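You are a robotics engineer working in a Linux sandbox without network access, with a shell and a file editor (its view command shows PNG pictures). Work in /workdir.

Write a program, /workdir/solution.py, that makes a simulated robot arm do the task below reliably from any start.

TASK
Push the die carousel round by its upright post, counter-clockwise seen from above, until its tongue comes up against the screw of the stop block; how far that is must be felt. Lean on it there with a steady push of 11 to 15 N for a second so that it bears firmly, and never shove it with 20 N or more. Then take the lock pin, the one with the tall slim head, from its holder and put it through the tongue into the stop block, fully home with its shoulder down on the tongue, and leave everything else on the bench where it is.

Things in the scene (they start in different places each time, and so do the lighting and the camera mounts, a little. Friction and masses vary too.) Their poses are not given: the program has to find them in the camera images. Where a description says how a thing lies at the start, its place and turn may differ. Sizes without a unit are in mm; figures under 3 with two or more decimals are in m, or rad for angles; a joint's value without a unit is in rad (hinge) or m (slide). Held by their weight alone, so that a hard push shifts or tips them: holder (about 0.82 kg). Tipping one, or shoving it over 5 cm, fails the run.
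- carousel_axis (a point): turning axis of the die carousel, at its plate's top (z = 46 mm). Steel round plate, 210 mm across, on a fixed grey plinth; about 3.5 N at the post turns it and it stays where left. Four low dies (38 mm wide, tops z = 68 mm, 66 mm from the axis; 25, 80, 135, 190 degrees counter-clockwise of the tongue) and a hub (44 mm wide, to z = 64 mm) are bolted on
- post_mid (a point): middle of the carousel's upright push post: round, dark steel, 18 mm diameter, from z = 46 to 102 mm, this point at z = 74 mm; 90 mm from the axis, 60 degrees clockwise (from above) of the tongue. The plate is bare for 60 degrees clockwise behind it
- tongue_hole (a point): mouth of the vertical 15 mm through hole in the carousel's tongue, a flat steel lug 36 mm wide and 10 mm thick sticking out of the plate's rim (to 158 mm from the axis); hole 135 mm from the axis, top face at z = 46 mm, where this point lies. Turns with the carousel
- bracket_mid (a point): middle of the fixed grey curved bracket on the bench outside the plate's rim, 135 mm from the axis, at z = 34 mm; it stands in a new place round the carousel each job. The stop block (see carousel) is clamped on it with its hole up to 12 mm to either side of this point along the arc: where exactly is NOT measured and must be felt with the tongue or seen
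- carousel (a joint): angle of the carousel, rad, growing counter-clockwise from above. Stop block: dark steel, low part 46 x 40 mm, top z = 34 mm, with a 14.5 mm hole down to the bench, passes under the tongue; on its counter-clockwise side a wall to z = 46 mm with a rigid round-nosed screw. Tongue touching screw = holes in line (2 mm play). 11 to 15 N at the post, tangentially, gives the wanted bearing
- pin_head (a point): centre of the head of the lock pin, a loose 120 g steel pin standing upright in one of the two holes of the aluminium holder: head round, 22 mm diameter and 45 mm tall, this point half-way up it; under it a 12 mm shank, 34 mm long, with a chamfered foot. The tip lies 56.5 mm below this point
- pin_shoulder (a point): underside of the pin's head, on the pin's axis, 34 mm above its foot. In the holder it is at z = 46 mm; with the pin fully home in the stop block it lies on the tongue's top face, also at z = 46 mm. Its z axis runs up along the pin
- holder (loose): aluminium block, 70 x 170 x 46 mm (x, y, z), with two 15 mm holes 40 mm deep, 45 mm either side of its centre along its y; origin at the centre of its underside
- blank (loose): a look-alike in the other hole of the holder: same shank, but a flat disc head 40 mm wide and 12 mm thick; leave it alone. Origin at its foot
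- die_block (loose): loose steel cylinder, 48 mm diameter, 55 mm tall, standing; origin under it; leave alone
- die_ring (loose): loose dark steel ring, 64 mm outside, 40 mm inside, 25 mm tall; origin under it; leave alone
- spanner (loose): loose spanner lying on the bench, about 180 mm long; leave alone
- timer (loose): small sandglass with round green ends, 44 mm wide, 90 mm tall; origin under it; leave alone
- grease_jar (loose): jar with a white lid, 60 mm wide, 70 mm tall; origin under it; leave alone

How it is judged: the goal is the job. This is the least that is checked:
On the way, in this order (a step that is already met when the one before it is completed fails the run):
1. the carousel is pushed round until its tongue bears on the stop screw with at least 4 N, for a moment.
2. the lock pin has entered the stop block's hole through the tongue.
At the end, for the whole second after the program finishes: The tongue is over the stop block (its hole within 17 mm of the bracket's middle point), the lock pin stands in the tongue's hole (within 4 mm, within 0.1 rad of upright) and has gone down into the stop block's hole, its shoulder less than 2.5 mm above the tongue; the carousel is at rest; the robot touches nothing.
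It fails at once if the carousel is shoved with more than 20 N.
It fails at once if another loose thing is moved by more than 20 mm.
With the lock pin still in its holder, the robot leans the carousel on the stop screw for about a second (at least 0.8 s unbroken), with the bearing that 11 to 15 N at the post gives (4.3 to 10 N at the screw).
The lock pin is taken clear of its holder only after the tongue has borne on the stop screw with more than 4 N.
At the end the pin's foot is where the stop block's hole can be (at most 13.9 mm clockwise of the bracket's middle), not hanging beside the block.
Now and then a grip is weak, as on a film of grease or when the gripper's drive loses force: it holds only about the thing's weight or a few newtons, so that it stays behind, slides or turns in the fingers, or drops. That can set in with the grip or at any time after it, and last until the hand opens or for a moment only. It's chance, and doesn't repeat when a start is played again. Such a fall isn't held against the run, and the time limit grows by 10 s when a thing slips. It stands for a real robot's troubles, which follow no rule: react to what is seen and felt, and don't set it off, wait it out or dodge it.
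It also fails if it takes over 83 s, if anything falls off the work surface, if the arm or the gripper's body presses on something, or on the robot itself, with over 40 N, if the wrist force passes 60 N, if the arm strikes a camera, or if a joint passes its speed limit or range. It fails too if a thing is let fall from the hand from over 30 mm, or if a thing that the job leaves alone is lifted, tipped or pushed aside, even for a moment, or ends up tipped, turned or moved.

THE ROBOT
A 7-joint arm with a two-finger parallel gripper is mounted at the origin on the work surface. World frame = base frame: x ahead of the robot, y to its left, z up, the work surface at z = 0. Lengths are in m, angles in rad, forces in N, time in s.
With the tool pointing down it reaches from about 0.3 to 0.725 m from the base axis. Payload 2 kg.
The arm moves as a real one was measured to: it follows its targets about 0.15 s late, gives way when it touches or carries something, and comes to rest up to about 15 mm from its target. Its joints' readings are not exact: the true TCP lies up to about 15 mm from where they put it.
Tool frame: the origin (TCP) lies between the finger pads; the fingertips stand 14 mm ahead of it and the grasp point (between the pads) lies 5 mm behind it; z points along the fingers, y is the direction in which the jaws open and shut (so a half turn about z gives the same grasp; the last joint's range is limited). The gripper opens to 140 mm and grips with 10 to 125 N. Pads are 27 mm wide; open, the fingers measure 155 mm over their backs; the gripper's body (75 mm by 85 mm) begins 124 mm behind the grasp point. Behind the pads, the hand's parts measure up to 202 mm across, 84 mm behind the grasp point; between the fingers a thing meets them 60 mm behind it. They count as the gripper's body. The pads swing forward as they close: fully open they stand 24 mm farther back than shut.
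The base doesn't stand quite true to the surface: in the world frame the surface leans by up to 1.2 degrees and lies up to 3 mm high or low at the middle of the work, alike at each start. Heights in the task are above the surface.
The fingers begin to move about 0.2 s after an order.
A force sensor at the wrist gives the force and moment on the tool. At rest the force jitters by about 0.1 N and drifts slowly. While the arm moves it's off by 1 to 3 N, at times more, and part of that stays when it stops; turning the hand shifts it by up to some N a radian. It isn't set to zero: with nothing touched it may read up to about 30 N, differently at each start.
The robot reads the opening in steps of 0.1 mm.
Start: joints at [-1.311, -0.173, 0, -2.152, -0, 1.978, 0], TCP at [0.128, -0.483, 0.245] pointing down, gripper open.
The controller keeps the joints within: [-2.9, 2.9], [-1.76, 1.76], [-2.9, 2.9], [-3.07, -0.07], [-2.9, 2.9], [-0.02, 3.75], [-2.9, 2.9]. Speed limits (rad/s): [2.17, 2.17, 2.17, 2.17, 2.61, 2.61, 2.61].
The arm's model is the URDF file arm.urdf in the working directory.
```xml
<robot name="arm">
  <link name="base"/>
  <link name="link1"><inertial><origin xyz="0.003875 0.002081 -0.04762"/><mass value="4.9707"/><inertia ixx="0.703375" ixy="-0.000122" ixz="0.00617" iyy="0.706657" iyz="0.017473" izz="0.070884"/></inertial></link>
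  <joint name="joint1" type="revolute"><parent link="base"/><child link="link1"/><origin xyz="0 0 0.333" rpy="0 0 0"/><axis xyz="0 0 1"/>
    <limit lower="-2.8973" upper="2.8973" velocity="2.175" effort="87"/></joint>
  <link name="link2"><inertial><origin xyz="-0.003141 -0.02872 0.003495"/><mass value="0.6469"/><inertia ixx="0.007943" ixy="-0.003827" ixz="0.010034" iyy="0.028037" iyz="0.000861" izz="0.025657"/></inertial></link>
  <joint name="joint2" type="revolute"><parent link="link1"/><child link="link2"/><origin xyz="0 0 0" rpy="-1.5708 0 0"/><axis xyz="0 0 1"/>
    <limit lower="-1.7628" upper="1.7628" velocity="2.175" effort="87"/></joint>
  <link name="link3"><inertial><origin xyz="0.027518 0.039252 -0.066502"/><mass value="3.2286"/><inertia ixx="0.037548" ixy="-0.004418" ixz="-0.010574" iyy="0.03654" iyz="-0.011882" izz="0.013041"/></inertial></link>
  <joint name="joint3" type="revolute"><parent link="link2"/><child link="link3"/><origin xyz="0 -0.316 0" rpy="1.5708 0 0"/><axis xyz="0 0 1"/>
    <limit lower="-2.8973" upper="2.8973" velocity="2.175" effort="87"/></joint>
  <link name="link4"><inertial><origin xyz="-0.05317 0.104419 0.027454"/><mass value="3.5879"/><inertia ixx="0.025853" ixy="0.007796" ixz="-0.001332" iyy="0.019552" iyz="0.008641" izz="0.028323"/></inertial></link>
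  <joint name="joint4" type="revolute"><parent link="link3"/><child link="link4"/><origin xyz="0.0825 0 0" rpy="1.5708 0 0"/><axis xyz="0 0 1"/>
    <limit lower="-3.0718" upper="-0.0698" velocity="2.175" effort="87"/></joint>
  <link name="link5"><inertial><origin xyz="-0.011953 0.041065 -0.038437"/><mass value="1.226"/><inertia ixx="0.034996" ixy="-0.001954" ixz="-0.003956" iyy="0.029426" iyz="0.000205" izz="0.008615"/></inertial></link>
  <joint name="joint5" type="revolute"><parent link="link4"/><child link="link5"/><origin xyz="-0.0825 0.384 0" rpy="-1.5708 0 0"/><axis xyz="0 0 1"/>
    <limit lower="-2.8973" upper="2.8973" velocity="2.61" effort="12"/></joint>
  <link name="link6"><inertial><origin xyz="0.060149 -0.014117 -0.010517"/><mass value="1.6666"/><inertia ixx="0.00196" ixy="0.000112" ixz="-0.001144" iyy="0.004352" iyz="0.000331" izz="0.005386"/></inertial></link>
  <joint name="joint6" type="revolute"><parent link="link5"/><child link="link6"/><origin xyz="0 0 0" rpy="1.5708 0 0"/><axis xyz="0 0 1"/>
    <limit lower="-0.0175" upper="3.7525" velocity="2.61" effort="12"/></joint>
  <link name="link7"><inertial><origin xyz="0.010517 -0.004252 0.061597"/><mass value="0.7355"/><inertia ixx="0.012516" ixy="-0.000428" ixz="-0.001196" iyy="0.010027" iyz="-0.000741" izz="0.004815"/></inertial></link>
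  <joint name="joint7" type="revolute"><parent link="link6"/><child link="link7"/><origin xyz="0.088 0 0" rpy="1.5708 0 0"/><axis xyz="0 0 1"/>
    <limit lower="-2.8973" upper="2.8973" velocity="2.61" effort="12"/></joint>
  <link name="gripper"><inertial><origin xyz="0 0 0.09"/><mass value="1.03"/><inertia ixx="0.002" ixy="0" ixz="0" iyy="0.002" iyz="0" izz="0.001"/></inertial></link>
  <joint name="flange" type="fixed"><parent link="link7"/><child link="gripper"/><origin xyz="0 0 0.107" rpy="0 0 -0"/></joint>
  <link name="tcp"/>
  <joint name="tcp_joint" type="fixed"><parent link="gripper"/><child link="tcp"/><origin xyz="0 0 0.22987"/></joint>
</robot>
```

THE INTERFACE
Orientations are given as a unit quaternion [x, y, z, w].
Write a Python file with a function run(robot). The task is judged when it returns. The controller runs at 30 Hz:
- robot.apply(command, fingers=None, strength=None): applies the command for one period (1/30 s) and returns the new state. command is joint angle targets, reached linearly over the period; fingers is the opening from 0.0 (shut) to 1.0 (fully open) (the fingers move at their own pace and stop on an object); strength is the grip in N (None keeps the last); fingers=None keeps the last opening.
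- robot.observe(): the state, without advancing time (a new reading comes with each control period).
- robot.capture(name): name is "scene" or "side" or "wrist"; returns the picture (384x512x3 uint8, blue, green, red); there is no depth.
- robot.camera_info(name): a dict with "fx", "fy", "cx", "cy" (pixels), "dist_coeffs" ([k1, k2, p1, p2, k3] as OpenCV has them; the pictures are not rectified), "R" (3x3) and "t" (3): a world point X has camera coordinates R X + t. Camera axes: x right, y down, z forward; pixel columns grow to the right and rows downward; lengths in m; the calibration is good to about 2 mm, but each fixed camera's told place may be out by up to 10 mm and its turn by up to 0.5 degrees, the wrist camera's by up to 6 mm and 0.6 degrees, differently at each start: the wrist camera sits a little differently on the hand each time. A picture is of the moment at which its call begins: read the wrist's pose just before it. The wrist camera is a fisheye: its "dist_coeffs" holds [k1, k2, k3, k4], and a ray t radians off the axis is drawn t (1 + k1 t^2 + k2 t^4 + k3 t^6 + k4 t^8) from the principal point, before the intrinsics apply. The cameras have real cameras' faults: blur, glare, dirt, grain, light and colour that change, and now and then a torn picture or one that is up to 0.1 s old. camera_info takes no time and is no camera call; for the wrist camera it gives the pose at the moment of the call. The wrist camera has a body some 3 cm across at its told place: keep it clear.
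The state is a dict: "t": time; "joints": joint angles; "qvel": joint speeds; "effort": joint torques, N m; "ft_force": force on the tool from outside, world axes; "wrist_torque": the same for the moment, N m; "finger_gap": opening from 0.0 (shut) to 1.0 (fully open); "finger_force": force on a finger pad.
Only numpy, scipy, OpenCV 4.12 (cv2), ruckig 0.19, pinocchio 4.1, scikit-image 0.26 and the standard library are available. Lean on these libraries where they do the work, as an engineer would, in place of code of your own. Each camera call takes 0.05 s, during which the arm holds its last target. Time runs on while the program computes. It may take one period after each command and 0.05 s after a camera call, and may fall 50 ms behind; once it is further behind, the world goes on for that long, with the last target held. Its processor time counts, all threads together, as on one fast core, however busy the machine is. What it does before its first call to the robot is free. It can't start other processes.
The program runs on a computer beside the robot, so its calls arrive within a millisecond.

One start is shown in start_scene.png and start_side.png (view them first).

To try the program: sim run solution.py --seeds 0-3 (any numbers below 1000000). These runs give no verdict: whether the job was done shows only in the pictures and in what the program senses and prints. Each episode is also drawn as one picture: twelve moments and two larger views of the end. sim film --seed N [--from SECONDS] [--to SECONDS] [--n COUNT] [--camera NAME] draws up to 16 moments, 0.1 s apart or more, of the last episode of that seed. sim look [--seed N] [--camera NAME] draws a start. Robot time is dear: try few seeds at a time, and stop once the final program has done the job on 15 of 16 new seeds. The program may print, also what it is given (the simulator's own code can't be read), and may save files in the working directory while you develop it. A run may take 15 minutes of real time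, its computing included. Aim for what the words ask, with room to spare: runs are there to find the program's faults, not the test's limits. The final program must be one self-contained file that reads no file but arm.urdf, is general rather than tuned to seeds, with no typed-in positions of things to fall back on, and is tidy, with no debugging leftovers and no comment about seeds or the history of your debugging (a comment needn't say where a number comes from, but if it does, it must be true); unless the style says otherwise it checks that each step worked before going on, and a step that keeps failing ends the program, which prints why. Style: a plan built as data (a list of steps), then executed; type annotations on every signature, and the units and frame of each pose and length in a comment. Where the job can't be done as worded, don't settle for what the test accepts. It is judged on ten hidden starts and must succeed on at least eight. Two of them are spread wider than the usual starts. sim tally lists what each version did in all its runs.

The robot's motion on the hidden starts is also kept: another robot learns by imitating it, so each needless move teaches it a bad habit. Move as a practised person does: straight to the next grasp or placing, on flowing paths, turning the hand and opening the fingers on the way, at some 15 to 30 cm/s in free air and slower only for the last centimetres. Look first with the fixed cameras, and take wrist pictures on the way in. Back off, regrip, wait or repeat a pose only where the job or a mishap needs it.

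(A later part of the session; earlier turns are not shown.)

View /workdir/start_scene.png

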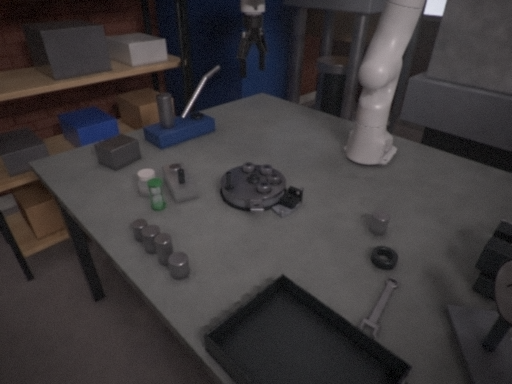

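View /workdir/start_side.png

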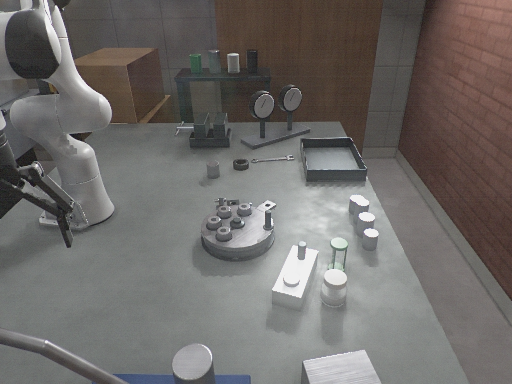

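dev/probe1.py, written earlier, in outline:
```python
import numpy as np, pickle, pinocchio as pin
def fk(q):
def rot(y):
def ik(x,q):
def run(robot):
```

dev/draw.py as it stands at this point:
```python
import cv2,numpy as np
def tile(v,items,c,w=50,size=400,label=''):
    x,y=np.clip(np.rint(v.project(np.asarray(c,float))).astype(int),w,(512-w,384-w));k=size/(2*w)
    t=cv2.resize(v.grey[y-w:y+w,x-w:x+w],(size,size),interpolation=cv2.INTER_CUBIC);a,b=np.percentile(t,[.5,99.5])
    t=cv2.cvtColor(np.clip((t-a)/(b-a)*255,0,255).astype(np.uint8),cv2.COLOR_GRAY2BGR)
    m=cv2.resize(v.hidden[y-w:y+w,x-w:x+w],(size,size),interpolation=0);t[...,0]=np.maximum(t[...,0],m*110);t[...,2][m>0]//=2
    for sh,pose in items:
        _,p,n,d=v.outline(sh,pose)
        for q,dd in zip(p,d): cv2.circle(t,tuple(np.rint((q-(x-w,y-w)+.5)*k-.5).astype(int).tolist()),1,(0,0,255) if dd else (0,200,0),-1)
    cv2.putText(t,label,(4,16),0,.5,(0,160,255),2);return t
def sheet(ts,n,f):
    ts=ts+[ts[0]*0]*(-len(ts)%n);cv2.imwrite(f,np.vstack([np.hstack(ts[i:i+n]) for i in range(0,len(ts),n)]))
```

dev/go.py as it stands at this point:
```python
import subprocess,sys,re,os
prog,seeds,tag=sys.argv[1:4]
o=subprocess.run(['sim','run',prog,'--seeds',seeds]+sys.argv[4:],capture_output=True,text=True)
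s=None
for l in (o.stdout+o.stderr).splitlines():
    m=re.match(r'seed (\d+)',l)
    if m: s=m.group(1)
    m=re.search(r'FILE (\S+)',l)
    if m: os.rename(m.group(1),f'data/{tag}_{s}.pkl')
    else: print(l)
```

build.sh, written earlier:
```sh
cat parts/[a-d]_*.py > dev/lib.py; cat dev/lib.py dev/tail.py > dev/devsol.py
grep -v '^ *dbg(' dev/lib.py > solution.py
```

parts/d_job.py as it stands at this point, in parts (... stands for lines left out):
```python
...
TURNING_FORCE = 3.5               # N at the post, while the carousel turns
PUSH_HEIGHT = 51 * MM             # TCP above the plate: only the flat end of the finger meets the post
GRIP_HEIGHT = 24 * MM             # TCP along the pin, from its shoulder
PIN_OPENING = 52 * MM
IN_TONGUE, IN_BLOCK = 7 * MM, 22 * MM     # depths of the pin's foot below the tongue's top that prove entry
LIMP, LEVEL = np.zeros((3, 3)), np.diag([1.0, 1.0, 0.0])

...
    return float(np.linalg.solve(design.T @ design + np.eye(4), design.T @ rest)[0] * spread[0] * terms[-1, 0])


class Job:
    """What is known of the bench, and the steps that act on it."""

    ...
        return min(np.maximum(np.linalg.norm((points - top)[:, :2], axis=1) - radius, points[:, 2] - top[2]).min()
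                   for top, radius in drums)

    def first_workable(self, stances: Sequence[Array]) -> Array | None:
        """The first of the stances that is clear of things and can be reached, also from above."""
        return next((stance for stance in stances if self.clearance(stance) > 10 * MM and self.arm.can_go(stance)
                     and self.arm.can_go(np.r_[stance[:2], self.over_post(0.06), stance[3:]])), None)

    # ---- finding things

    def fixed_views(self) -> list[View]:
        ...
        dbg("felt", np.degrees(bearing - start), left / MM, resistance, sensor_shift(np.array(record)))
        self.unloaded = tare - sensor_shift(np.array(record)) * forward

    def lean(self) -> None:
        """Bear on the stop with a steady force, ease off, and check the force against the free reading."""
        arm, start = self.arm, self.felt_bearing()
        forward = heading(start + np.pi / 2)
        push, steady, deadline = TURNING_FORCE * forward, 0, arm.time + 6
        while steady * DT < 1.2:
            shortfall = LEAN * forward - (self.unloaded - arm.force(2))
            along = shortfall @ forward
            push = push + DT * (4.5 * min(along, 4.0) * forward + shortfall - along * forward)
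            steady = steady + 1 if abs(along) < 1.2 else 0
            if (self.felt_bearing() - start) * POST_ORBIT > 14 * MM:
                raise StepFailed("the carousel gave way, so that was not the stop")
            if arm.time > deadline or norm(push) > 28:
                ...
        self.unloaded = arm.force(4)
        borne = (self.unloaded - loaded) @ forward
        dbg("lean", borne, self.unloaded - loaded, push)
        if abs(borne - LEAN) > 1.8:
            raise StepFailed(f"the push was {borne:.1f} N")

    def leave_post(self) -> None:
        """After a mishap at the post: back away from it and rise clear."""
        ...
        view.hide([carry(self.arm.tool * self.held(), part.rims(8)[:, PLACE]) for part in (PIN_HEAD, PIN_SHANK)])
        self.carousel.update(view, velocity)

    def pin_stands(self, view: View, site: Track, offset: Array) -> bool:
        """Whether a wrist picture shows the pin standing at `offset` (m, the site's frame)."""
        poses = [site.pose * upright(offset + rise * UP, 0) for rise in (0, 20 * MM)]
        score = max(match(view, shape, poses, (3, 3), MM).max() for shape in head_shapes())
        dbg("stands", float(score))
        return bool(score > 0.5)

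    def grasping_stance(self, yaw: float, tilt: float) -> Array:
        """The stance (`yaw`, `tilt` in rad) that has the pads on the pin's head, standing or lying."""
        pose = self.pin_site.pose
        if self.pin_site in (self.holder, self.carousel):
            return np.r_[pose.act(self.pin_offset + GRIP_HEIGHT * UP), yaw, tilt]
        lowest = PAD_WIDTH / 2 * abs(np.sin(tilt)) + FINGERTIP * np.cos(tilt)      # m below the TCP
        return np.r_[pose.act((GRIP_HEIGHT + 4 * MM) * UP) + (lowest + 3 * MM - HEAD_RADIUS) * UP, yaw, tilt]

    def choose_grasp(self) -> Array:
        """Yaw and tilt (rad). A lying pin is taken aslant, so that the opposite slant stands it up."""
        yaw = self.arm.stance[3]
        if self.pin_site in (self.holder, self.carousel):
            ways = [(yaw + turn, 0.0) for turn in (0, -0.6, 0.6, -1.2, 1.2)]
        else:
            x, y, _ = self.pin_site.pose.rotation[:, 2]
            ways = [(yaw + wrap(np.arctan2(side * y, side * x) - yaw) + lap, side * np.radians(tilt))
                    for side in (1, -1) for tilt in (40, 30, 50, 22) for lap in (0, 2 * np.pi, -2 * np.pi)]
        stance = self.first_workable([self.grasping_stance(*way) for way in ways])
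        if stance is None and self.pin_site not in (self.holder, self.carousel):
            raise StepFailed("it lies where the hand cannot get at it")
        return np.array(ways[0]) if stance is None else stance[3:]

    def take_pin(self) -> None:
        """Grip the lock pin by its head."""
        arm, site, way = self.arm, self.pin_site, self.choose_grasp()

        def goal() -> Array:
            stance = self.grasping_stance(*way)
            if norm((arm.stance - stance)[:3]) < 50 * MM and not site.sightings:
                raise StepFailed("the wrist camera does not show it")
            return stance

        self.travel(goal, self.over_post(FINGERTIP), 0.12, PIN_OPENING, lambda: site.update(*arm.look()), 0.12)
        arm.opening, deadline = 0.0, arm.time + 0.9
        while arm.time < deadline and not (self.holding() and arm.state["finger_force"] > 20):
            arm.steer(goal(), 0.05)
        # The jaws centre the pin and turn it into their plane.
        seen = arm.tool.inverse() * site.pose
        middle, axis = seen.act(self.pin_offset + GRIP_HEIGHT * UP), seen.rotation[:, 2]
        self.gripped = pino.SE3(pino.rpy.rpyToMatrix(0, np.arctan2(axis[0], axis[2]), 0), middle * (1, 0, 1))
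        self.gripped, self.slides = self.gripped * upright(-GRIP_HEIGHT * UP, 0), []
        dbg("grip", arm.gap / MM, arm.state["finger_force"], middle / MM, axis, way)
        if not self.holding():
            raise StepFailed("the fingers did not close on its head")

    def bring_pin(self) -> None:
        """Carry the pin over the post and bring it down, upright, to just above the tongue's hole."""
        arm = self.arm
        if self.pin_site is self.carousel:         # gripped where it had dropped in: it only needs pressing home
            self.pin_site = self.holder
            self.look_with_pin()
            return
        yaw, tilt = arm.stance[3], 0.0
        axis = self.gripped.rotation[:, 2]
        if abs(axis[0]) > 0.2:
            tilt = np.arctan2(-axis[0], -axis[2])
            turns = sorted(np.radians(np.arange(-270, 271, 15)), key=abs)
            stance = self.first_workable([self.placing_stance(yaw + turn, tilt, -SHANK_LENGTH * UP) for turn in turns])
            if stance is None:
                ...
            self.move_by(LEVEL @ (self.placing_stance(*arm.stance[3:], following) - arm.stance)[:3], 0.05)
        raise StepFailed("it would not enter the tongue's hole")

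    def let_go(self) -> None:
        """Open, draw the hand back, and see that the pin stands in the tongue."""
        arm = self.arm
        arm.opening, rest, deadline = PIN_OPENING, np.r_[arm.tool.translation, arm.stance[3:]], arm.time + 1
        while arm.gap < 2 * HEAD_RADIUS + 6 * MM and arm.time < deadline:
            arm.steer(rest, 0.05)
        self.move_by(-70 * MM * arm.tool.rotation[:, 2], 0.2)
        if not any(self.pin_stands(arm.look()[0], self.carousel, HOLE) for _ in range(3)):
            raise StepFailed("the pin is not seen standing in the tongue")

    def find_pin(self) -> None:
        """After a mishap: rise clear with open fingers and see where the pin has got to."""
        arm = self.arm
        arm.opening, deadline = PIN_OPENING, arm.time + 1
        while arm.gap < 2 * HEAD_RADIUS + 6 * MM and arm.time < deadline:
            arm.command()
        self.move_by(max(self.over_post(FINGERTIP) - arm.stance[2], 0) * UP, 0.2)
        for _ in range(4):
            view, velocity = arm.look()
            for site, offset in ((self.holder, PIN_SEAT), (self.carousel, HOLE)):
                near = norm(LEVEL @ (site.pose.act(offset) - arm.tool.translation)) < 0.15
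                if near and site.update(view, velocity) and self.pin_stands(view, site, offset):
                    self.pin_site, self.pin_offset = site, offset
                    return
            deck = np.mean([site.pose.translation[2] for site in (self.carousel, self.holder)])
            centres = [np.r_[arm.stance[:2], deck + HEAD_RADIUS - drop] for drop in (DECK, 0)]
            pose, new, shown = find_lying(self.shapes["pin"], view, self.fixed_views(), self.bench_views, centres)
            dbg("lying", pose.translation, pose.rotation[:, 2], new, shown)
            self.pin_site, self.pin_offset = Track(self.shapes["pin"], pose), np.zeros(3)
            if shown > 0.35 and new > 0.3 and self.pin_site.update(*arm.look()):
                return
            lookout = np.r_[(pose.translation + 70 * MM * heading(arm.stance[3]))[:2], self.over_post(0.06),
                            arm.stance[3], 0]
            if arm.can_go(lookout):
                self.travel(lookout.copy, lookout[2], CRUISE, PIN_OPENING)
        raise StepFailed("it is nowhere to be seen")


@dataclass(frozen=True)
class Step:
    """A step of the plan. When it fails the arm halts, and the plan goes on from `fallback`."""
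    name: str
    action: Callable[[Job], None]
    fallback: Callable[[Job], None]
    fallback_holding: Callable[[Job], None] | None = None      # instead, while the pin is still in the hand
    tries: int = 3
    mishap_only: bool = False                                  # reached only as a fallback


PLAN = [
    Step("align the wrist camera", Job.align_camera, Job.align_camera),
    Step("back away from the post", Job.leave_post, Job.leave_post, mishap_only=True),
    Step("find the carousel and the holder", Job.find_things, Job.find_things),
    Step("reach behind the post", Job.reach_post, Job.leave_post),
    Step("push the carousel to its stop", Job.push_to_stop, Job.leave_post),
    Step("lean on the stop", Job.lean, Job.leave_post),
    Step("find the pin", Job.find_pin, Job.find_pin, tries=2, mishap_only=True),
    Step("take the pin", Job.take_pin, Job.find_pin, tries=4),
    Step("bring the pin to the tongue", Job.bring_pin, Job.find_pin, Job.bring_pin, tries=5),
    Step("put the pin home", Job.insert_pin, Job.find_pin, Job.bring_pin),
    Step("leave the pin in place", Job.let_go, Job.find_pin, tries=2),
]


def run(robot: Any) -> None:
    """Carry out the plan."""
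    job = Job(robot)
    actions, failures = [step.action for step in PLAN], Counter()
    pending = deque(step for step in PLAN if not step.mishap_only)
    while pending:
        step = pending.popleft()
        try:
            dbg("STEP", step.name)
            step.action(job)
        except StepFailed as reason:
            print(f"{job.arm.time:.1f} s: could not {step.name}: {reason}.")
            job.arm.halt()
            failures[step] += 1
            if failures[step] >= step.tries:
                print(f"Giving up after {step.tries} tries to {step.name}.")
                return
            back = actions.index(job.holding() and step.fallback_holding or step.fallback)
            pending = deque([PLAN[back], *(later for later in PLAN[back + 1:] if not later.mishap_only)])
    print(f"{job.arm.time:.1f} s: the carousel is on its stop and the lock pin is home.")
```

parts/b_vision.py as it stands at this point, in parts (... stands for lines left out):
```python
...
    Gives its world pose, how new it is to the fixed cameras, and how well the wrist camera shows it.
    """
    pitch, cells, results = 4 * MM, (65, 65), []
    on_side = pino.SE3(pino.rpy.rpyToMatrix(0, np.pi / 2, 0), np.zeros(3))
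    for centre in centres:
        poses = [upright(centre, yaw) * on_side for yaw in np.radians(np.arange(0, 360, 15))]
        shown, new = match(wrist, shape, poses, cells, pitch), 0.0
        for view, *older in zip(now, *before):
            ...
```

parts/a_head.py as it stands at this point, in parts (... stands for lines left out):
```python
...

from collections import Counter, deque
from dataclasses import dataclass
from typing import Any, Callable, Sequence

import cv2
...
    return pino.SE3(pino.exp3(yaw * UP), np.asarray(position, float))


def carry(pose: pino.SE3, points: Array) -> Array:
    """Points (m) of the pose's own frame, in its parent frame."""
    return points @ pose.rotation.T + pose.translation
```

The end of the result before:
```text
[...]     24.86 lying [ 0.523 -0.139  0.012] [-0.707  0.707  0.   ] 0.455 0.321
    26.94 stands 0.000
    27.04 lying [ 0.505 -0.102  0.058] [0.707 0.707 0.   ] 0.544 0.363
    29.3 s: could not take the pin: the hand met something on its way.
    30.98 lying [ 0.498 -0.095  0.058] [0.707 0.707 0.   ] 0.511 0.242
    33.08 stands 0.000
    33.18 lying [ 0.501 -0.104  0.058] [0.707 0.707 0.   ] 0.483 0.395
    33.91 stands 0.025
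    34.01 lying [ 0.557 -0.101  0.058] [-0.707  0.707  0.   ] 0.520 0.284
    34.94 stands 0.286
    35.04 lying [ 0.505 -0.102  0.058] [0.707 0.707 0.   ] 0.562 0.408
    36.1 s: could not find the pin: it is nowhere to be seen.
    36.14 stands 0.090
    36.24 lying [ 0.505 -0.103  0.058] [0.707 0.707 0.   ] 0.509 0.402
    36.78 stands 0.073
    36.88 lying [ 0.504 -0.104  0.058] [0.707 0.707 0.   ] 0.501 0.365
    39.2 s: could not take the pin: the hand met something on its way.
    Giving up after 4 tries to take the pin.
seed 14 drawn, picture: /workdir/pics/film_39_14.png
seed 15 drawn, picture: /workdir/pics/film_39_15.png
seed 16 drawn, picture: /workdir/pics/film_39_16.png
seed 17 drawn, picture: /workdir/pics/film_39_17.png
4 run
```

```bash
cd /workdir; cat > dev/ly.py <<'E'
import sys,pickle;sys.path.insert(0,'dev')
from lib import *;from probe1 import fk;from draw import *
ts=[];PS=pin_shape()
for sd in sys.argv[1:]:
    d=pickle.load(open(f'data/r_{sd}.pkl','rb'));mt=pino.SE3(d['mount'])
    M=[(t,a) for t,a in d['msg'] if a[0]=='lying']
    if not M: continue
    t,a=M[0];pose=upright(a[1],np.arctan2(a[2][1],a[2][0]))*pino.SE3(pino.rpy.rpyToMatrix(0,np.pi/2,0),np.zeros(3));row=[]
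    for n,st,ci,im in [p for p in d['pics'] if p[1]['t']<t-.01][-3:]:
        v=View(im,ci);T=fk(st['joints'])
        if n=='wrist':v.pose=T*mt*T.inverse()*v.pose
        row.append(tile(v,[(PS,pose)],a[1],50,380,sd+n))
    K=[k for k in d['track'] if k[1]=='pin' and k[2]][:9]
    for k in ([K[len(K)//2],K[-1]] if K else []):
        n,st,ci,im=d['pics'][k[0]];v=View(im,ci);v.pose=pino.SE3(k[3]);row.append(tile(v,[(PS,pino.SE3(k[5]))],k[5][:3,3],50,380,'%.1f'%st['t']))
    ts+=row+[row[0]*0]*(5-len(row))
sheet(ts,5,'pics/w.png')
E
python3 dev/ly.py 14 15 16 17
```

View /workdir/pics/w.png

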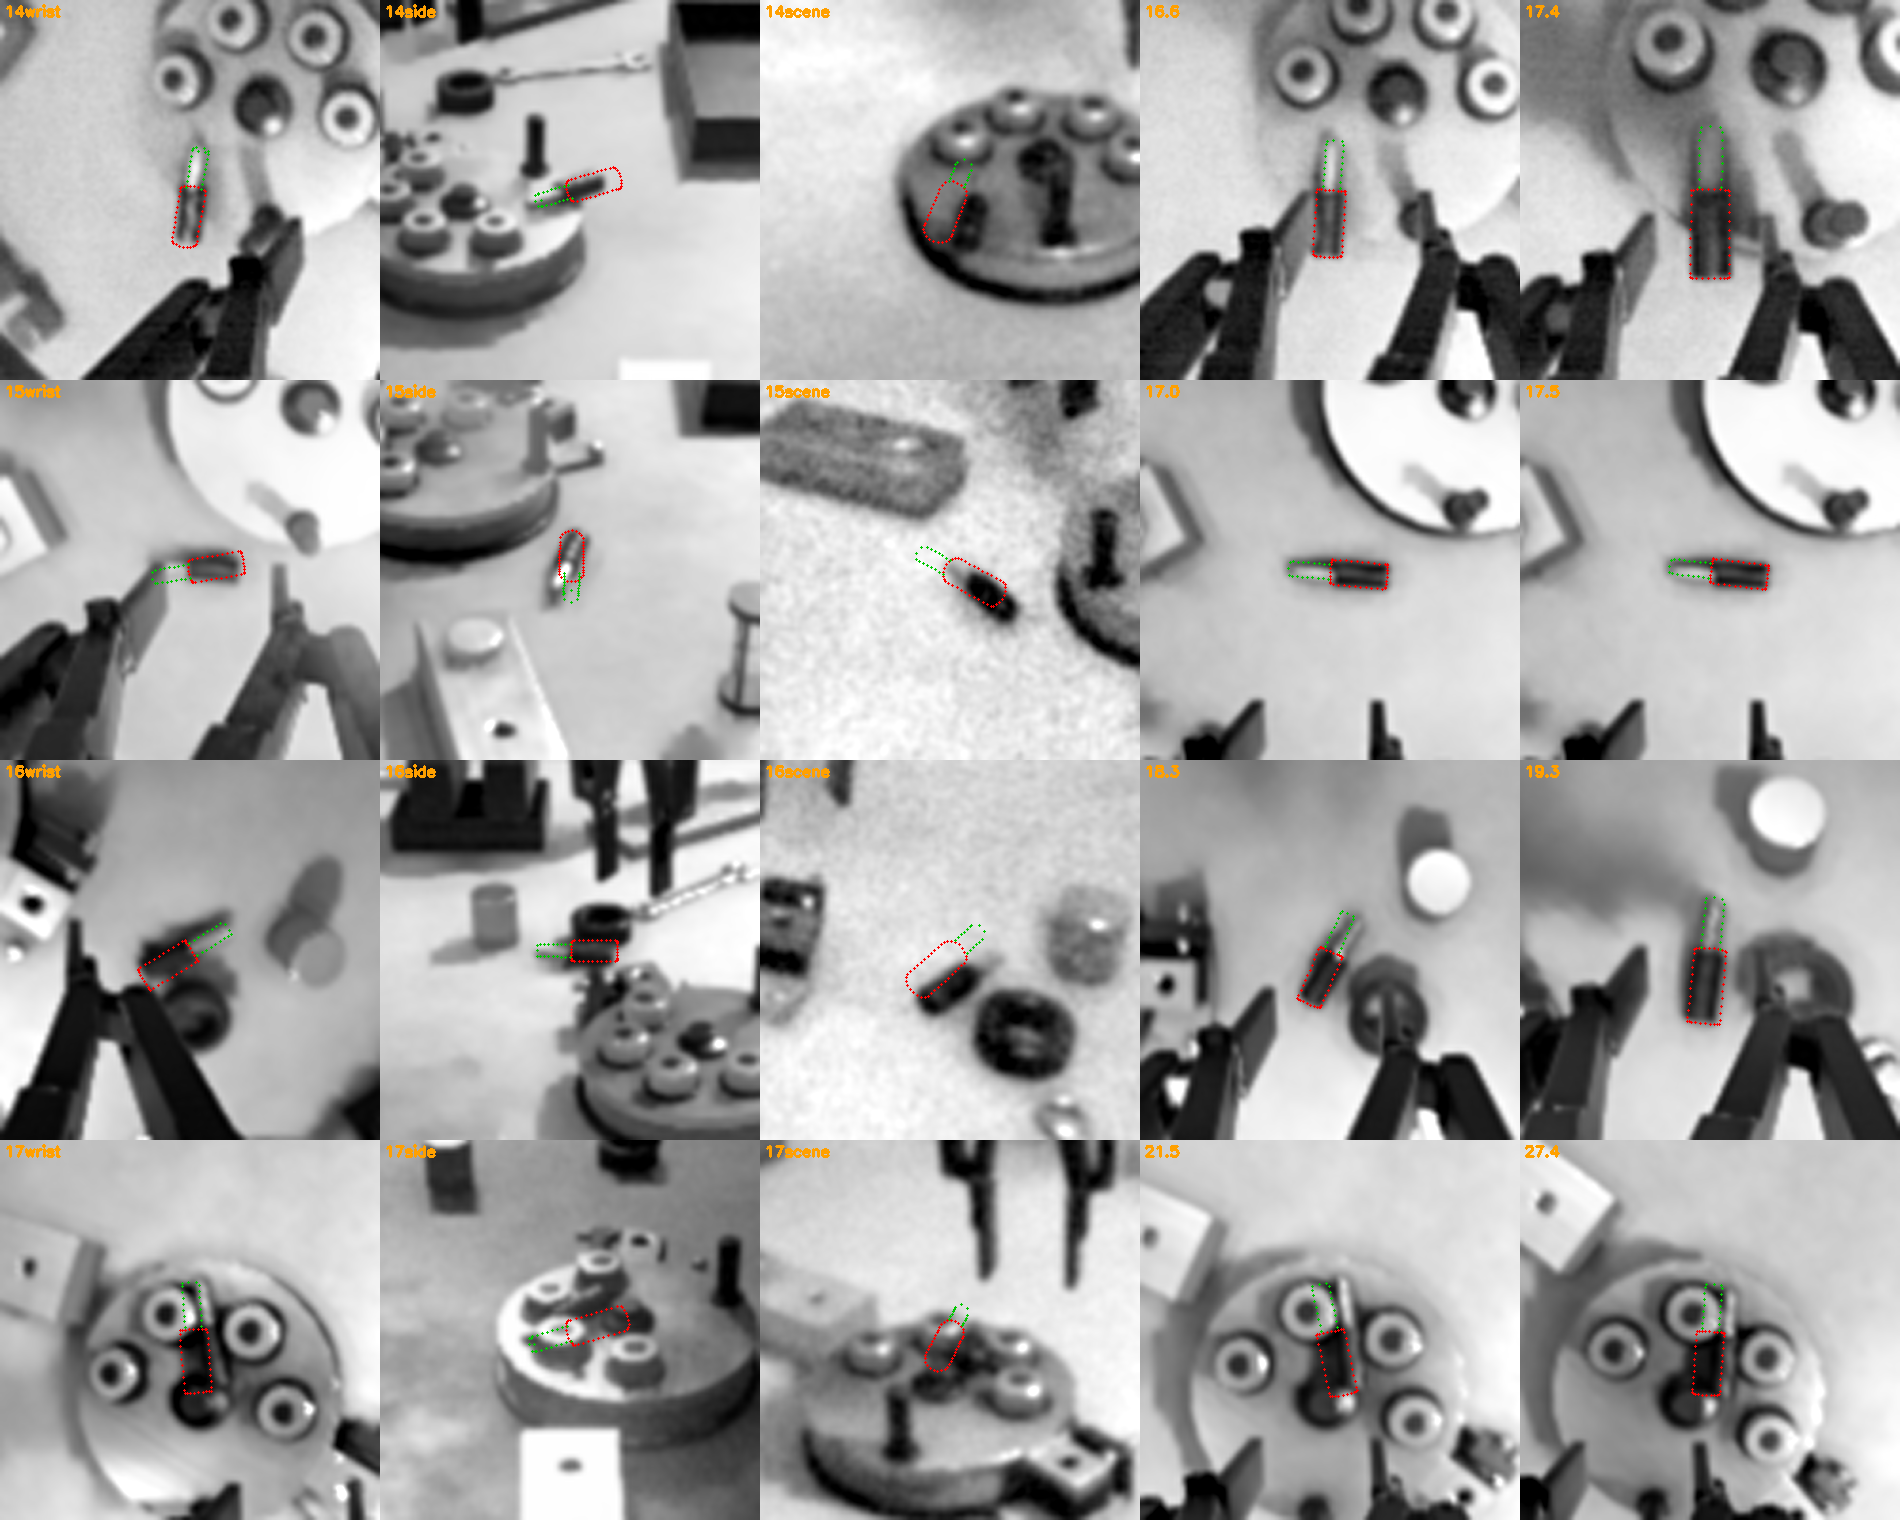

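```bash
cd /workdir; python3 - <<'E'
def between(s,a,b,new): i=s.index(a);j=s.index(b,i) if b else len(s);return s[:i]+new+s[j:]
p='parts/d_job.py';s=open(p).read()
s=s.replace("PIN_OPENING = 52 * MM\n","""LYING_GRIP = 27 * MM              # the same, for a pin that lies
PIN_OPENING, NARROW_OPENING = 52 * MM, 33 * MM
SLANT = np.pi / 4                 # rad: a lying pin taken at this tilt stands upright at the opposite one
""")
s=between(s,"    def pin_stands","    def bring_pin",'''    def pin_stands(self, view: View, site: Track, offset: Array) -> bool:
        """Whether a wrist picture shows the pin standing at `offset` (m, the site's frame)."""
        poses = [site.pose * upright(offset + rise * UP, 0) for rise in (0, 20 * MM)]
        score = max(match(view, shape, poses, (3, 3), MM).max() for shape in head_shapes())
        dbg("stands", float(score))
        return bool(score > 0.5)

    def pin_lies(self) -> bool:
        return self.pin_site not in (self.holder, self.carousel)

    def grasping_stance(self, yaw: float, tilt: float) -> Array:
        """The stance (`yaw`, `tilt` in rad) that has the pads on the pin's head, standing or lying."""
        pose = self.pin_site.pose
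        if not self.pin_lies():
            return np.r_[pose.act(self.pin_offset + GRIP_HEIGHT * UP), yaw, tilt]
        lowest = PAD_WIDTH / 2 * np.sin(tilt) + FINGERTIP * np.cos(tilt)           # m below the TCP
        return np.r_[pose.act(LYING_GRIP * UP) + (lowest + 3.5 * MM - HEAD_RADIUS) * UP, yaw, tilt]

    def grip_pin(self, yaw: float, tilt: float, opening: float) -> None:
        """Go to the pin with the fingers `opening` m apart and grip its head (`yaw`, `tilt` in rad)."""
        arm, site = self.arm, self.pin_site

        def goal() -> Array:
            stance = self.grasping_stance(yaw, tilt)
            if norm((arm.stance - stance)[:3]) < 50 * MM and not site.sightings:
                raise StepFailed("the wrist camera does not show it")
            return stance

        descent = 0.06 if self.pin_lies() else 0.12
        self.travel(goal, self.over_post(FINGERTIP), descent, opening, lambda: site.update(*arm.look()), 0.12)
        arm.opening, deadline = 0.0, arm.time + 0.9
        while arm.time < deadline and not (self.holding() and arm.state["finger_force"] > 20):
            arm.steer(goal(), 0.05)
        # The jaws centre the pin and turn it into their plane.
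        seen = arm.tool.inverse() * site.pose
        middle, axis = seen.act(self.pin_offset + GRIP_HEIGHT * UP), seen.rotation[:, 2]
        centred = pino.SE3(pino.rpy.rpyToMatrix(0, np.arctan2(axis[0], axis[2]), 0), middle * (1, 0, 1))
        self.gripped, self.slides = centred * upright(-GRIP_HEIGHT * UP, 0), []
        dbg("grip", arm.gap / MM, arm.state["finger_force"], middle / MM, axis, yaw)
        if not self.holding():
            raise StepFailed("the fingers did not close on its head")

    def open_fingers(self, opening: float) -> None:
        """Stop pressing and open to `opening` m; returns once the pads are off the pin."""
        arm = self.arm
        arm.opening, rest, deadline = opening, np.r_[arm.tool.translation, arm.stance[3:]], arm.time + 1
        while arm.gap < 2 * HEAD_RADIUS + 6 * MM and arm.time < deadline:
            arm.steer(rest, 0.05)

    def take_pin(self) -> None:
        """Grip the pin: from above if it stands, or else aslant."""
        yaw = self.arm.stance[3]
        if not self.pin_lies():
            self.grip_pin(yaw, 0.0, PIN_OPENING)
            return
        x, y, _ = self.pin_site.pose.rotation[:, 2]
        stance = self.first_workable([self.grasping_stance(turned, SLANT)
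                                      for turned in nearest_first(np.arctan2(y, x), 2 * np.pi, yaw)])
        self.grip_pin(stance[3], SLANT, PIN_OPENING)

''')
s=between(s,"            turns = sorted(np.radians","        def goal",'''            yaw = self.first_workable([self.placing_stance(turned, tilt, -SHANK_LENGTH * UP)
                                       for turned in nearest_first(yaw, 0.25, yaw)])[3]

''')
s=between(s,"    def first_workable","    # ---- finding",'''    def workable(self, stance: Array) -> bool:
        """Whether a stance is clear of things and can be reached, also from above."""
        above = np.r_[stance[:2], self.over_post(GRIP_HEIGHT + SHANK_LENGTH), stance[3:]]
        return self.clearance(stance) > 15 * MM and self.arm.can_go(stance) and self.arm.can_go(above)

    def first_workable(self, stances: Iterable[Array]) -> Array:
        for stance in filter(self.workable, stances):
            return stance
        raise StepFailed("the arm cannot get the hand there")

''')
s=s.replace("class Job:",'''def nearest_first(angle: float, spacing: float, present: float) -> list[float]:
    """`angle` plus multiples of `spacing`, up to most of a turn from `present`, nearest to it first (rad)."""
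    angles = angle + spacing * np.arange(-30, 31)
    return sorted(angles[np.abs(angles - present) < 5], key=lambda turned: abs(turned - present))


class Job:''')
s=between(s,"    def let_go",None,'''    def let_go(self) -> None:
        """Open, draw the hand up, and see that the pin stands in the tongue."""
        self.open_fingers(PIN_OPENING)
        self.move_by(70 * MM * UP, 0.2)
        if not any(self.pin_stands(self.arm.look()[0], self.carousel, HOLE) for _ in range(3)):
            raise StepFailed("the pin is not seen standing in the tongue")

    def find_pin(self) -> None:
        """After a mishap: rise clear with open fingers and see where the pin has got to."""
        arm = self.arm
        self.open_fingers(max(arm.opening, NARROW_OPENING))
        self.move_by(max(self.over_post(FINGERTIP) - arm.stance[2], 0) * UP, 0.2)
        for _ in range(4):
            deck = np.mean([site.pose.translation[2] for site in (self.carousel, self.holder)])
            centres = [np.r_[arm.stance[:2], deck + HEAD_RADIUS - drop] for drop in (DECK, 0)]
            view, velocity = arm.look()
            pose, new, shown = find_lying(self.shapes["pin"], view, self.fixed_views(), self.bench_views, centres)
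            dbg("lying", pose.translation, pose.rotation[:, 2], new, shown)
            for site, offset in ((self.holder, PIN_SEAT), (self.carousel, HOLE)):
                near = norm(LEVEL @ (site.pose.act(offset) - arm.tool.translation)) < 0.15
                elsewhere = new > 0.7 and norm(site.pose.act(offset) - pose.translation) > 70 * MM
                if near and not elsewhere and site.update(view, velocity) and self.pin_stands(view, site, offset):
                    self.pin_site, self.pin_offset = site, offset
                    return
            self.pin_site, self.pin_offset = Track(self.shapes["pin"], pose), np.zeros(3)
            if shown > 0.35 and new > 0.4 and self.pin_site.update(*arm.look()):
                return
            lookout = np.r_[(pose.translation + 70 * MM * heading(arm.stance[3]))[:2], self.over_post(40 * MM),
                            arm.stance[3], 0]
            if arm.can_go(lookout):
                self.travel(lookout.copy, lookout[2], CRUISE, PIN_OPENING)
        raise StepFailed("it is nowhere to be seen")

    def lay_out_pin(self) -> None:
        """Pluck a fallen pin from above and lay it on the holder, where there is room to take it aslant."""
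        if not self.pin_lies():
            return
        arm = self.arm
        x, y, _ = self.pin_site.pose.rotation[:, 2]
        yaw = self.first_workable([self.grasping_stance(turned, 0.0)
                                   for turned in nearest_first(np.arctan2(y, x), np.pi, arm.stance[3])])[3]
        self.grip_pin(yaw, 0.0, NARROW_OPENING)
        to_head = [0.0] if self.gripped.rotation[0, 2] > 0 else [np.pi, -np.pi]    # rad, from the tool's x

        def laying_stance(turned: float, tilt: float) -> Array:
            head = stance_pose(np.r_[0, 0, 0, turned, 0]).act(self.gripped.act(HEAD_LENGTH / 2 * UP))
            return np.r_[self.holder.pose.act(PIN_SEAT + (HEAD_RADIUS + 1.5 * MM) * UP) - head, turned, tilt]

        def goal() -> Array:
            self.check_grip()
            return laying_stance(yaw, 0.0)

        x, y, _ = self.holder.pose.translation
        sideways = [np.arctan2(y, x) + side * turn - to_head[0] for turn in (1.7, 1.3, 2.1) for side in (1, -1)]
        yaws = sorted((turned for angle in sideways for turned in nearest_first(angle, 2 * np.pi, yaw)),
                      key=lambda turned: abs(turned - yaw))
        yaw = self.first_workable(laying_stance(turned, 0.0) for turned in yaws
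                                  if any(self.workable(laying_stance(turned + t, SLANT + 0.1)) for t in to_head))[3]
        self.travel(goal, self.over_post(FINGERTIP), 0.06, 0.0, lambda: self.holder.update(*arm.look()))
        self.open_fingers(PIN_OPENING)
        laid = arm.tool * self.gripped
        x, y, _ = laid.rotation[:, 2]
        level = self.holder.pose.act(PIN_SEAT)[2] + HEAD_RADIUS
        self.pin_site.restart(lying(np.r_[laid.translation[:2], level], np.arctan2(y, x)), 8 * MM)


@dataclass(frozen=True)
class Step:
    """A step of the plan. When it fails, the arm halts, does the `remedy` and tries the step again."""
    name: str
    action: Callable[[Job], None]
    remedy: tuple[Step, ...] = ()
    remedy_holding: tuple[Step, ...] | None = None     # instead, if the pin is still in the hand
    tries: int = 3


ALIGN = Step("align the wrist camera", Job.align_camera)
SURVEY = Step("find the carousel and the holder", Job.find_things)
BACK_OFF = Step("back away from the post", Job.leave_post)
REACH = Step("reach behind the post", Job.reach_post, (BACK_OFF, SURVEY))
PUSH = Step("push the carousel to its stop", Job.push_to_stop, (*REACH.remedy, REACH))
BEAR = Step("lean on the stop", Job.lean, (*PUSH.remedy, PUSH))
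SEEK = Step("find the pin", Job.find_pin, tries=2)
LAY_OUT = Step("lay the fallen pin on the holder", Job.lay_out_pin, (SEEK,))
TAKE = Step("take the pin", Job.take_pin, (SEEK, LAY_OUT))
BRING = Step("bring the pin to the tongue", Job.bring_pin, (*TAKE.remedy, TAKE), (), tries=5)
INSERT = Step("put the pin home", Job.insert_pin, (*BRING.remedy, BRING), (BRING,))
RELEASE = Step("leave the pin in place", Job.let_go, (*INSERT.remedy, INSERT), tries=2)

PLAN = [ALIGN, SURVEY, REACH, PUSH, BEAR, TAKE, BRING, INSERT, RELEASE]


def run(robot: Any) -> None:
    """Carry out the plan."""
    job, pending, failures = Job(robot), deque(PLAN), Counter()
    while pending:
        step = pending.popleft()
        try:
            dbg("STEP", step.name)
            step.action(job)
        except StepFailed as reason:
            print(f"{job.arm.time:.1f} s: could not {step.name}: {reason}.")
            job.arm.halt()
            failures[step.name] += 1
            if failures[step.name] >= step.tries:
                print(f"Giving up after {step.tries} tries to {step.name}.")
                return
            remedy = step.remedy_holding if job.holding() and step.remedy_holding is not None else step.remedy
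            pending.extendleft(reversed((*remedy, step)))
    print(f"{job.arm.time:.1f} s: the carousel is on its stop and the lock pin is home.")
''')
# lean: repeat in place when only the force was off
s=between(s,"    def lean(self)","        arm, start = self.arm, self.felt_bearing()",'''    def lean(self) -> None:
        """Lean on the stop; once more, with the sensor's zero put right, if the force proves to have been off."""
        for _ in range(2):
            borne = self.bear_and_ease_off()
            if abs(borne - LEAN) < 1.7:
                return
        raise StepFailed(f"the push was {borne:.1f} N")

    def bear_and_ease_off(self) -> float:
        """Push steadily for over a second; gives that push (N), measured against the free reading after it."""
''')
s=s.replace('''        if abs(borne - LEAN) > 1.8:
            raise StepFailed(f"the push was {borne:.1f} N")
''','''        return float(borne)
''')
open(p,'w').write(s)
p='parts/b_vision.py';s=open(p).read()
s=s.replace("    on_side = pino.SE3(pino.rpy.rpyToMatrix(0, np.pi / 2, 0), np.zeros(3))\n","").replace("upright(centre, yaw) * on_side","lying(centre, yaw)")
open(p,'w').write(s)
p='parts/a_head.py';s=open(p).read()
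s=s.replace("Callable, Sequence","Callable, Iterable, Sequence").replace("def carry(",'''def lying(position: Array, yaw: float) -> pino.SE3:
    """World pose of a thing at `position` (m) whose z axis lies level, at the bearing `yaw` (rad)."""
    return pino.SE3(pino.rpy.rpyToMatrix(0, np.pi / 2, yaw), position)


def carry(''')
open(p,'w').write(s)
E
sh dev/build.sh; python3 dev/go.py dev/injsol.py 14-16 r | grep -vE "mount|stop \[|survey|printed|felt|lean"; python3 dev/ly.py 14 15 16
```

```text
seed 14: stopped at 55.62 s: the program stopped with an error, or used up its computing time (55.62 s, 2.85 s of it while the program computed)
  peaks (forces smoothed over 0.04 s; joint_speed as a share of its limit): {'wrist_N': 14.9, 'joint_speed': 0.64}
    Traceback (most recent call last):
      File "/workdir/dev/injsol.py", line 1242, in run
        pickle.dump(REC, open(f, 'wb')); print('FILE', f)
        ~~~~~~~~~~~^^^^^^^^^^^^^^^^^^^^
    OSError: [Errno 27] File too large
    MODE drop 1.9140787735370113
    11.97 grip 19.435 59.230 [-0.476 -0.259  0.769] [ 0.026 -0.    -1.   ] 0.821
    14.5 s: could not bring the pin to the tongue: it slipped out of the fingers.
    15.34 lying [0.669 0.156 0.01 ] [-0.707  0.707  0.   ] 0.833 0.000
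    17.09 lying [0.712 0.183 0.01 ] [-0.707  0.707  0.   ] 0.686 0.459
    21.41 grip 19.550 33.839 [-2.698  0.568  5.576] [ 0.995 -0.101  0.001] 2.306
    25.9 s: could not take the pin: the wrist camera does not show it.
    26.82 lying [ 0.65  -0.333  0.056] [-0.259  0.966  0.   ] 0.632 0.556
    26.82 stands 0.535
    28.43 grip 17.595 61.756 [ 0.956 -0.36   0.125] [ 0.019  0.014 -1.   ] 1.701
    31.88 over 1.701 0.000 [] 9
    33.54 lowered [-0.193  0.073 29.949] [-0.821 -0.554  4.473] 65.773
    34.66 stands 0.483
    34.71 stands 0.487
    34.76 stands 0.485
    34.8 s: could not leave the pin in place: the pin is not seen standing in the tongue.
    35.08 lying [0.467 0.15  0.056] [0. 1. 0.] 0.709 0.400
    35.08 stands 0.462
    37.0 s: could not lay the fallen pin on the holder: the hand met something on its way.
    38.52 lying [0.454 0.148 0.057] [0. 1. 0.] 0.703 0.348
    38.52 stands 0.427
    39.48 lying [0.468 0.149 0.057] [0. 1. 0.] 0.651 0.358
    39.48 stands 0.182
    41.98 grip 19.665 44.258 [-4.56  -1.327 11.427] [ 0.997 -0.075  0.004] 1.639
    46.4 s: could not take the pin: the wrist camera does not show it.
    47.30 lying [ 0.645 -0.345  0.057] [0. 1. 0.] 0.570 0.520
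    47.30 stands 0.534
    48.87 grip 17.710 61.609 [ 0.201 -0.227  0.289] [ 0.021  0.01  -1.   ] 1.697
    52.38 over 1.697 0.000 [ 1.   1.  -0.5  1.  -0.5  1. ] 18
    54.22 lowered [-0.381 -0.026 36.499] [-0.665 -0.452  4.392] 62.021
    55.37 stands 0.498
    55.42 stands 0.475
    55.47 stands 0.503
    55.5 s: the carousel is on its stop and the lock pin is home.
seed 15: ran (27.01 s, 1.46 s of it while the program computed)
  peaks (forces smoothed over 0.04 s; joint_speed as a share of its limit): {'wrist_N': 14.76, 'joint_speed': 0.48}
    MODE drop 1.2062995851101599
    11.42 grip 19.205 59.051 [-0.283 -0.172  0.641] [-0.008 -0.016 -1.   ] -0.169
    13.2 s: could not bring the pin to the tongue: it slipped out of the fingers.
    14.08 lying [ 0.589 -0.066  0.012] [0. 1. 0.] 0.807 0.413
    15.39 lying [ 0.594 -0.07   0.012] [0. 1. 0.] 0.829 0.517
    19.71 grip 19.665 36.557 [3.141 0.137 9.019] [-1.    -0.016  0.002] -1.694
    23.2 s: could not take the pin: the wrist camera does not show it.
    24.12 lying [ 0.538 -0.324  0.057] [0.259 0.966 0.   ] 0.521 0.648
    24.12 stands 0.613
    Traceback (most recent call last):
      File "/workdir/dev/injsol.py", line 1237, in run
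        try: _run(Rec(robot))
             ~~~~^^^^^^^^^^^^
      File "/workdir/dev/injsol.py", line 1196, in run
        step.action(job)
        ~~~~~~~~~~~^^^^^
      File "/workdir/dev/injsol.py", line 1013, in take_pin
        self.grip_pin(yaw, 0.0, PIN_OPENING)
        ~~~~~~~~~~~~~^^^^^^^^^^^^^^^^^^^^^^^
      File "/workdir/dev/injsol.py", line 992, in grip_pin
        arm.steer(goal(), 0.05)
        ~~~~~~~~~^^^^^^^^^^^^^^
      File "/workdir/dev/injsol.py", line 620, in steer
        self.planner.calculate(order, path)
        ~~~~~~~~~~~~~~~~~~~~~~^^^^^^^^^^^^^
    ruckig.RuckigError: 
    [ruckig] error in step 2 in dof: 2 for t sync: 0.000000 input: 
    inp.current_position = [0.5439045344233457, -0.304977437761615, 0.07193866770979065, -1.900950079884315, 0]
    inp.current_velocity = [-3.252606517456482e-20, -3.295090643817978e-20, 5.947860986161072e-15, -3.700258095170721e-20, 0]
    inp.current_acceleration = [0, -3.469446951953614e-18, -1.375258342549078e-12, 0, 0]
    inp.target_position = [0.5439045344233457, -0.304977437761615, 0.07193866770979063, -1.900950079884315, 0]
    inp.target_velocity = [0, 0, 0, 0, 0]
    inp.target_acceleration = [0, 0, 0, 0, 0]
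    inp.max_velocity = [0.05, 0.05, 0.05, 1.1, 0.6]
    inp.max_acceleration = [0.8, 0.8, 0.8, 3, 2]
    inp.max_jerk = [5, 5, 5, 20, 12]
    inp.max_position = [inf, inf, inf, inf, inf]
    inp.min_position = [-inf, -inf, -inf, -inf, -inf]
    
    
seed 16: ran (38.84 s, 2.11 s of it while the program computed)
  peaks (forces smoothed over 0.04 s; joint_speed as a share of its limit): {'wrist_N': 13.4, 'joint_speed': 0.51}
    MODE drop 1.5866201728531186
    12.15 grip 19.320 58.680 [-0.083 -0.427  1.015] [ 0.002 -0.006 -1.   ] 0.981
    14.4 s: could not bring the pin to the tongue: it slipped out of the fingers.
    15.45 lying [0.451 0.244 0.012] [ 0.707 -0.707  0.   ] 0.895 0.338
    16.90 lying [0.454 0.246 0.012] [ 0.707 -0.707  0.   ] 0.948 0.278
    17.53 lying [0.457 0.245 0.012] [ 0.707 -0.707  0.   ] 0.900 0.361
    21.69 grip 19.550 33.813 [3.294 0.518 6.503] [-1.    -0.012 -0.004] 2.269
    25.7 s: could not take the pin: the wrist camera does not show it.
    26.71 lying [ 0.416 -0.137  0.057] [-0.259 -0.966  0.   ] 0.485 0.581
    26.71 stands 0.546
    28.23 grip 17.480 61.458 [-0.055 -0.437  0.773] [ 0.007 -0.006 -1.   ] 1.401
    30.98 over 1.401 0.000 [1. 1. 1. 1. 1.] 9
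    32.88 lowered [ 0.109 -0.094 35.564] [-1.173 -0.335  5.16 ] 61.724
    34.00 stands 0.455
    34.05 stands 0.460
    34.10 stands 0.458
    34.1 s: could not leave the pin in place: the pin is not seen standing in the tongue.
    34.52 lying [0.543 0.158 0.057] [-0.259 -0.966  0.   ] 0.610 0.423
    34.52 stands 0.550
    35.98 grip 17.250 61.448 [-0.413 -0.161  0.712] [ 0.004  0.001 -1.   ] 1.401
    36.19 lowered [-0.205  0.628 34.271] [-2.253 -0.047  4.446] 62.048
    37.34 stands 0.501
    37.3 s: the carousel is on its stop and the lock pin is home.
seed 14 drawn, picture: /workdir/pics/film_42_14.png
seed 15 drawn, picture: /workdir/pics/film_42_15.png
seed 16 drawn, picture: /workdir/pics/film_42_16.png
3 run
```

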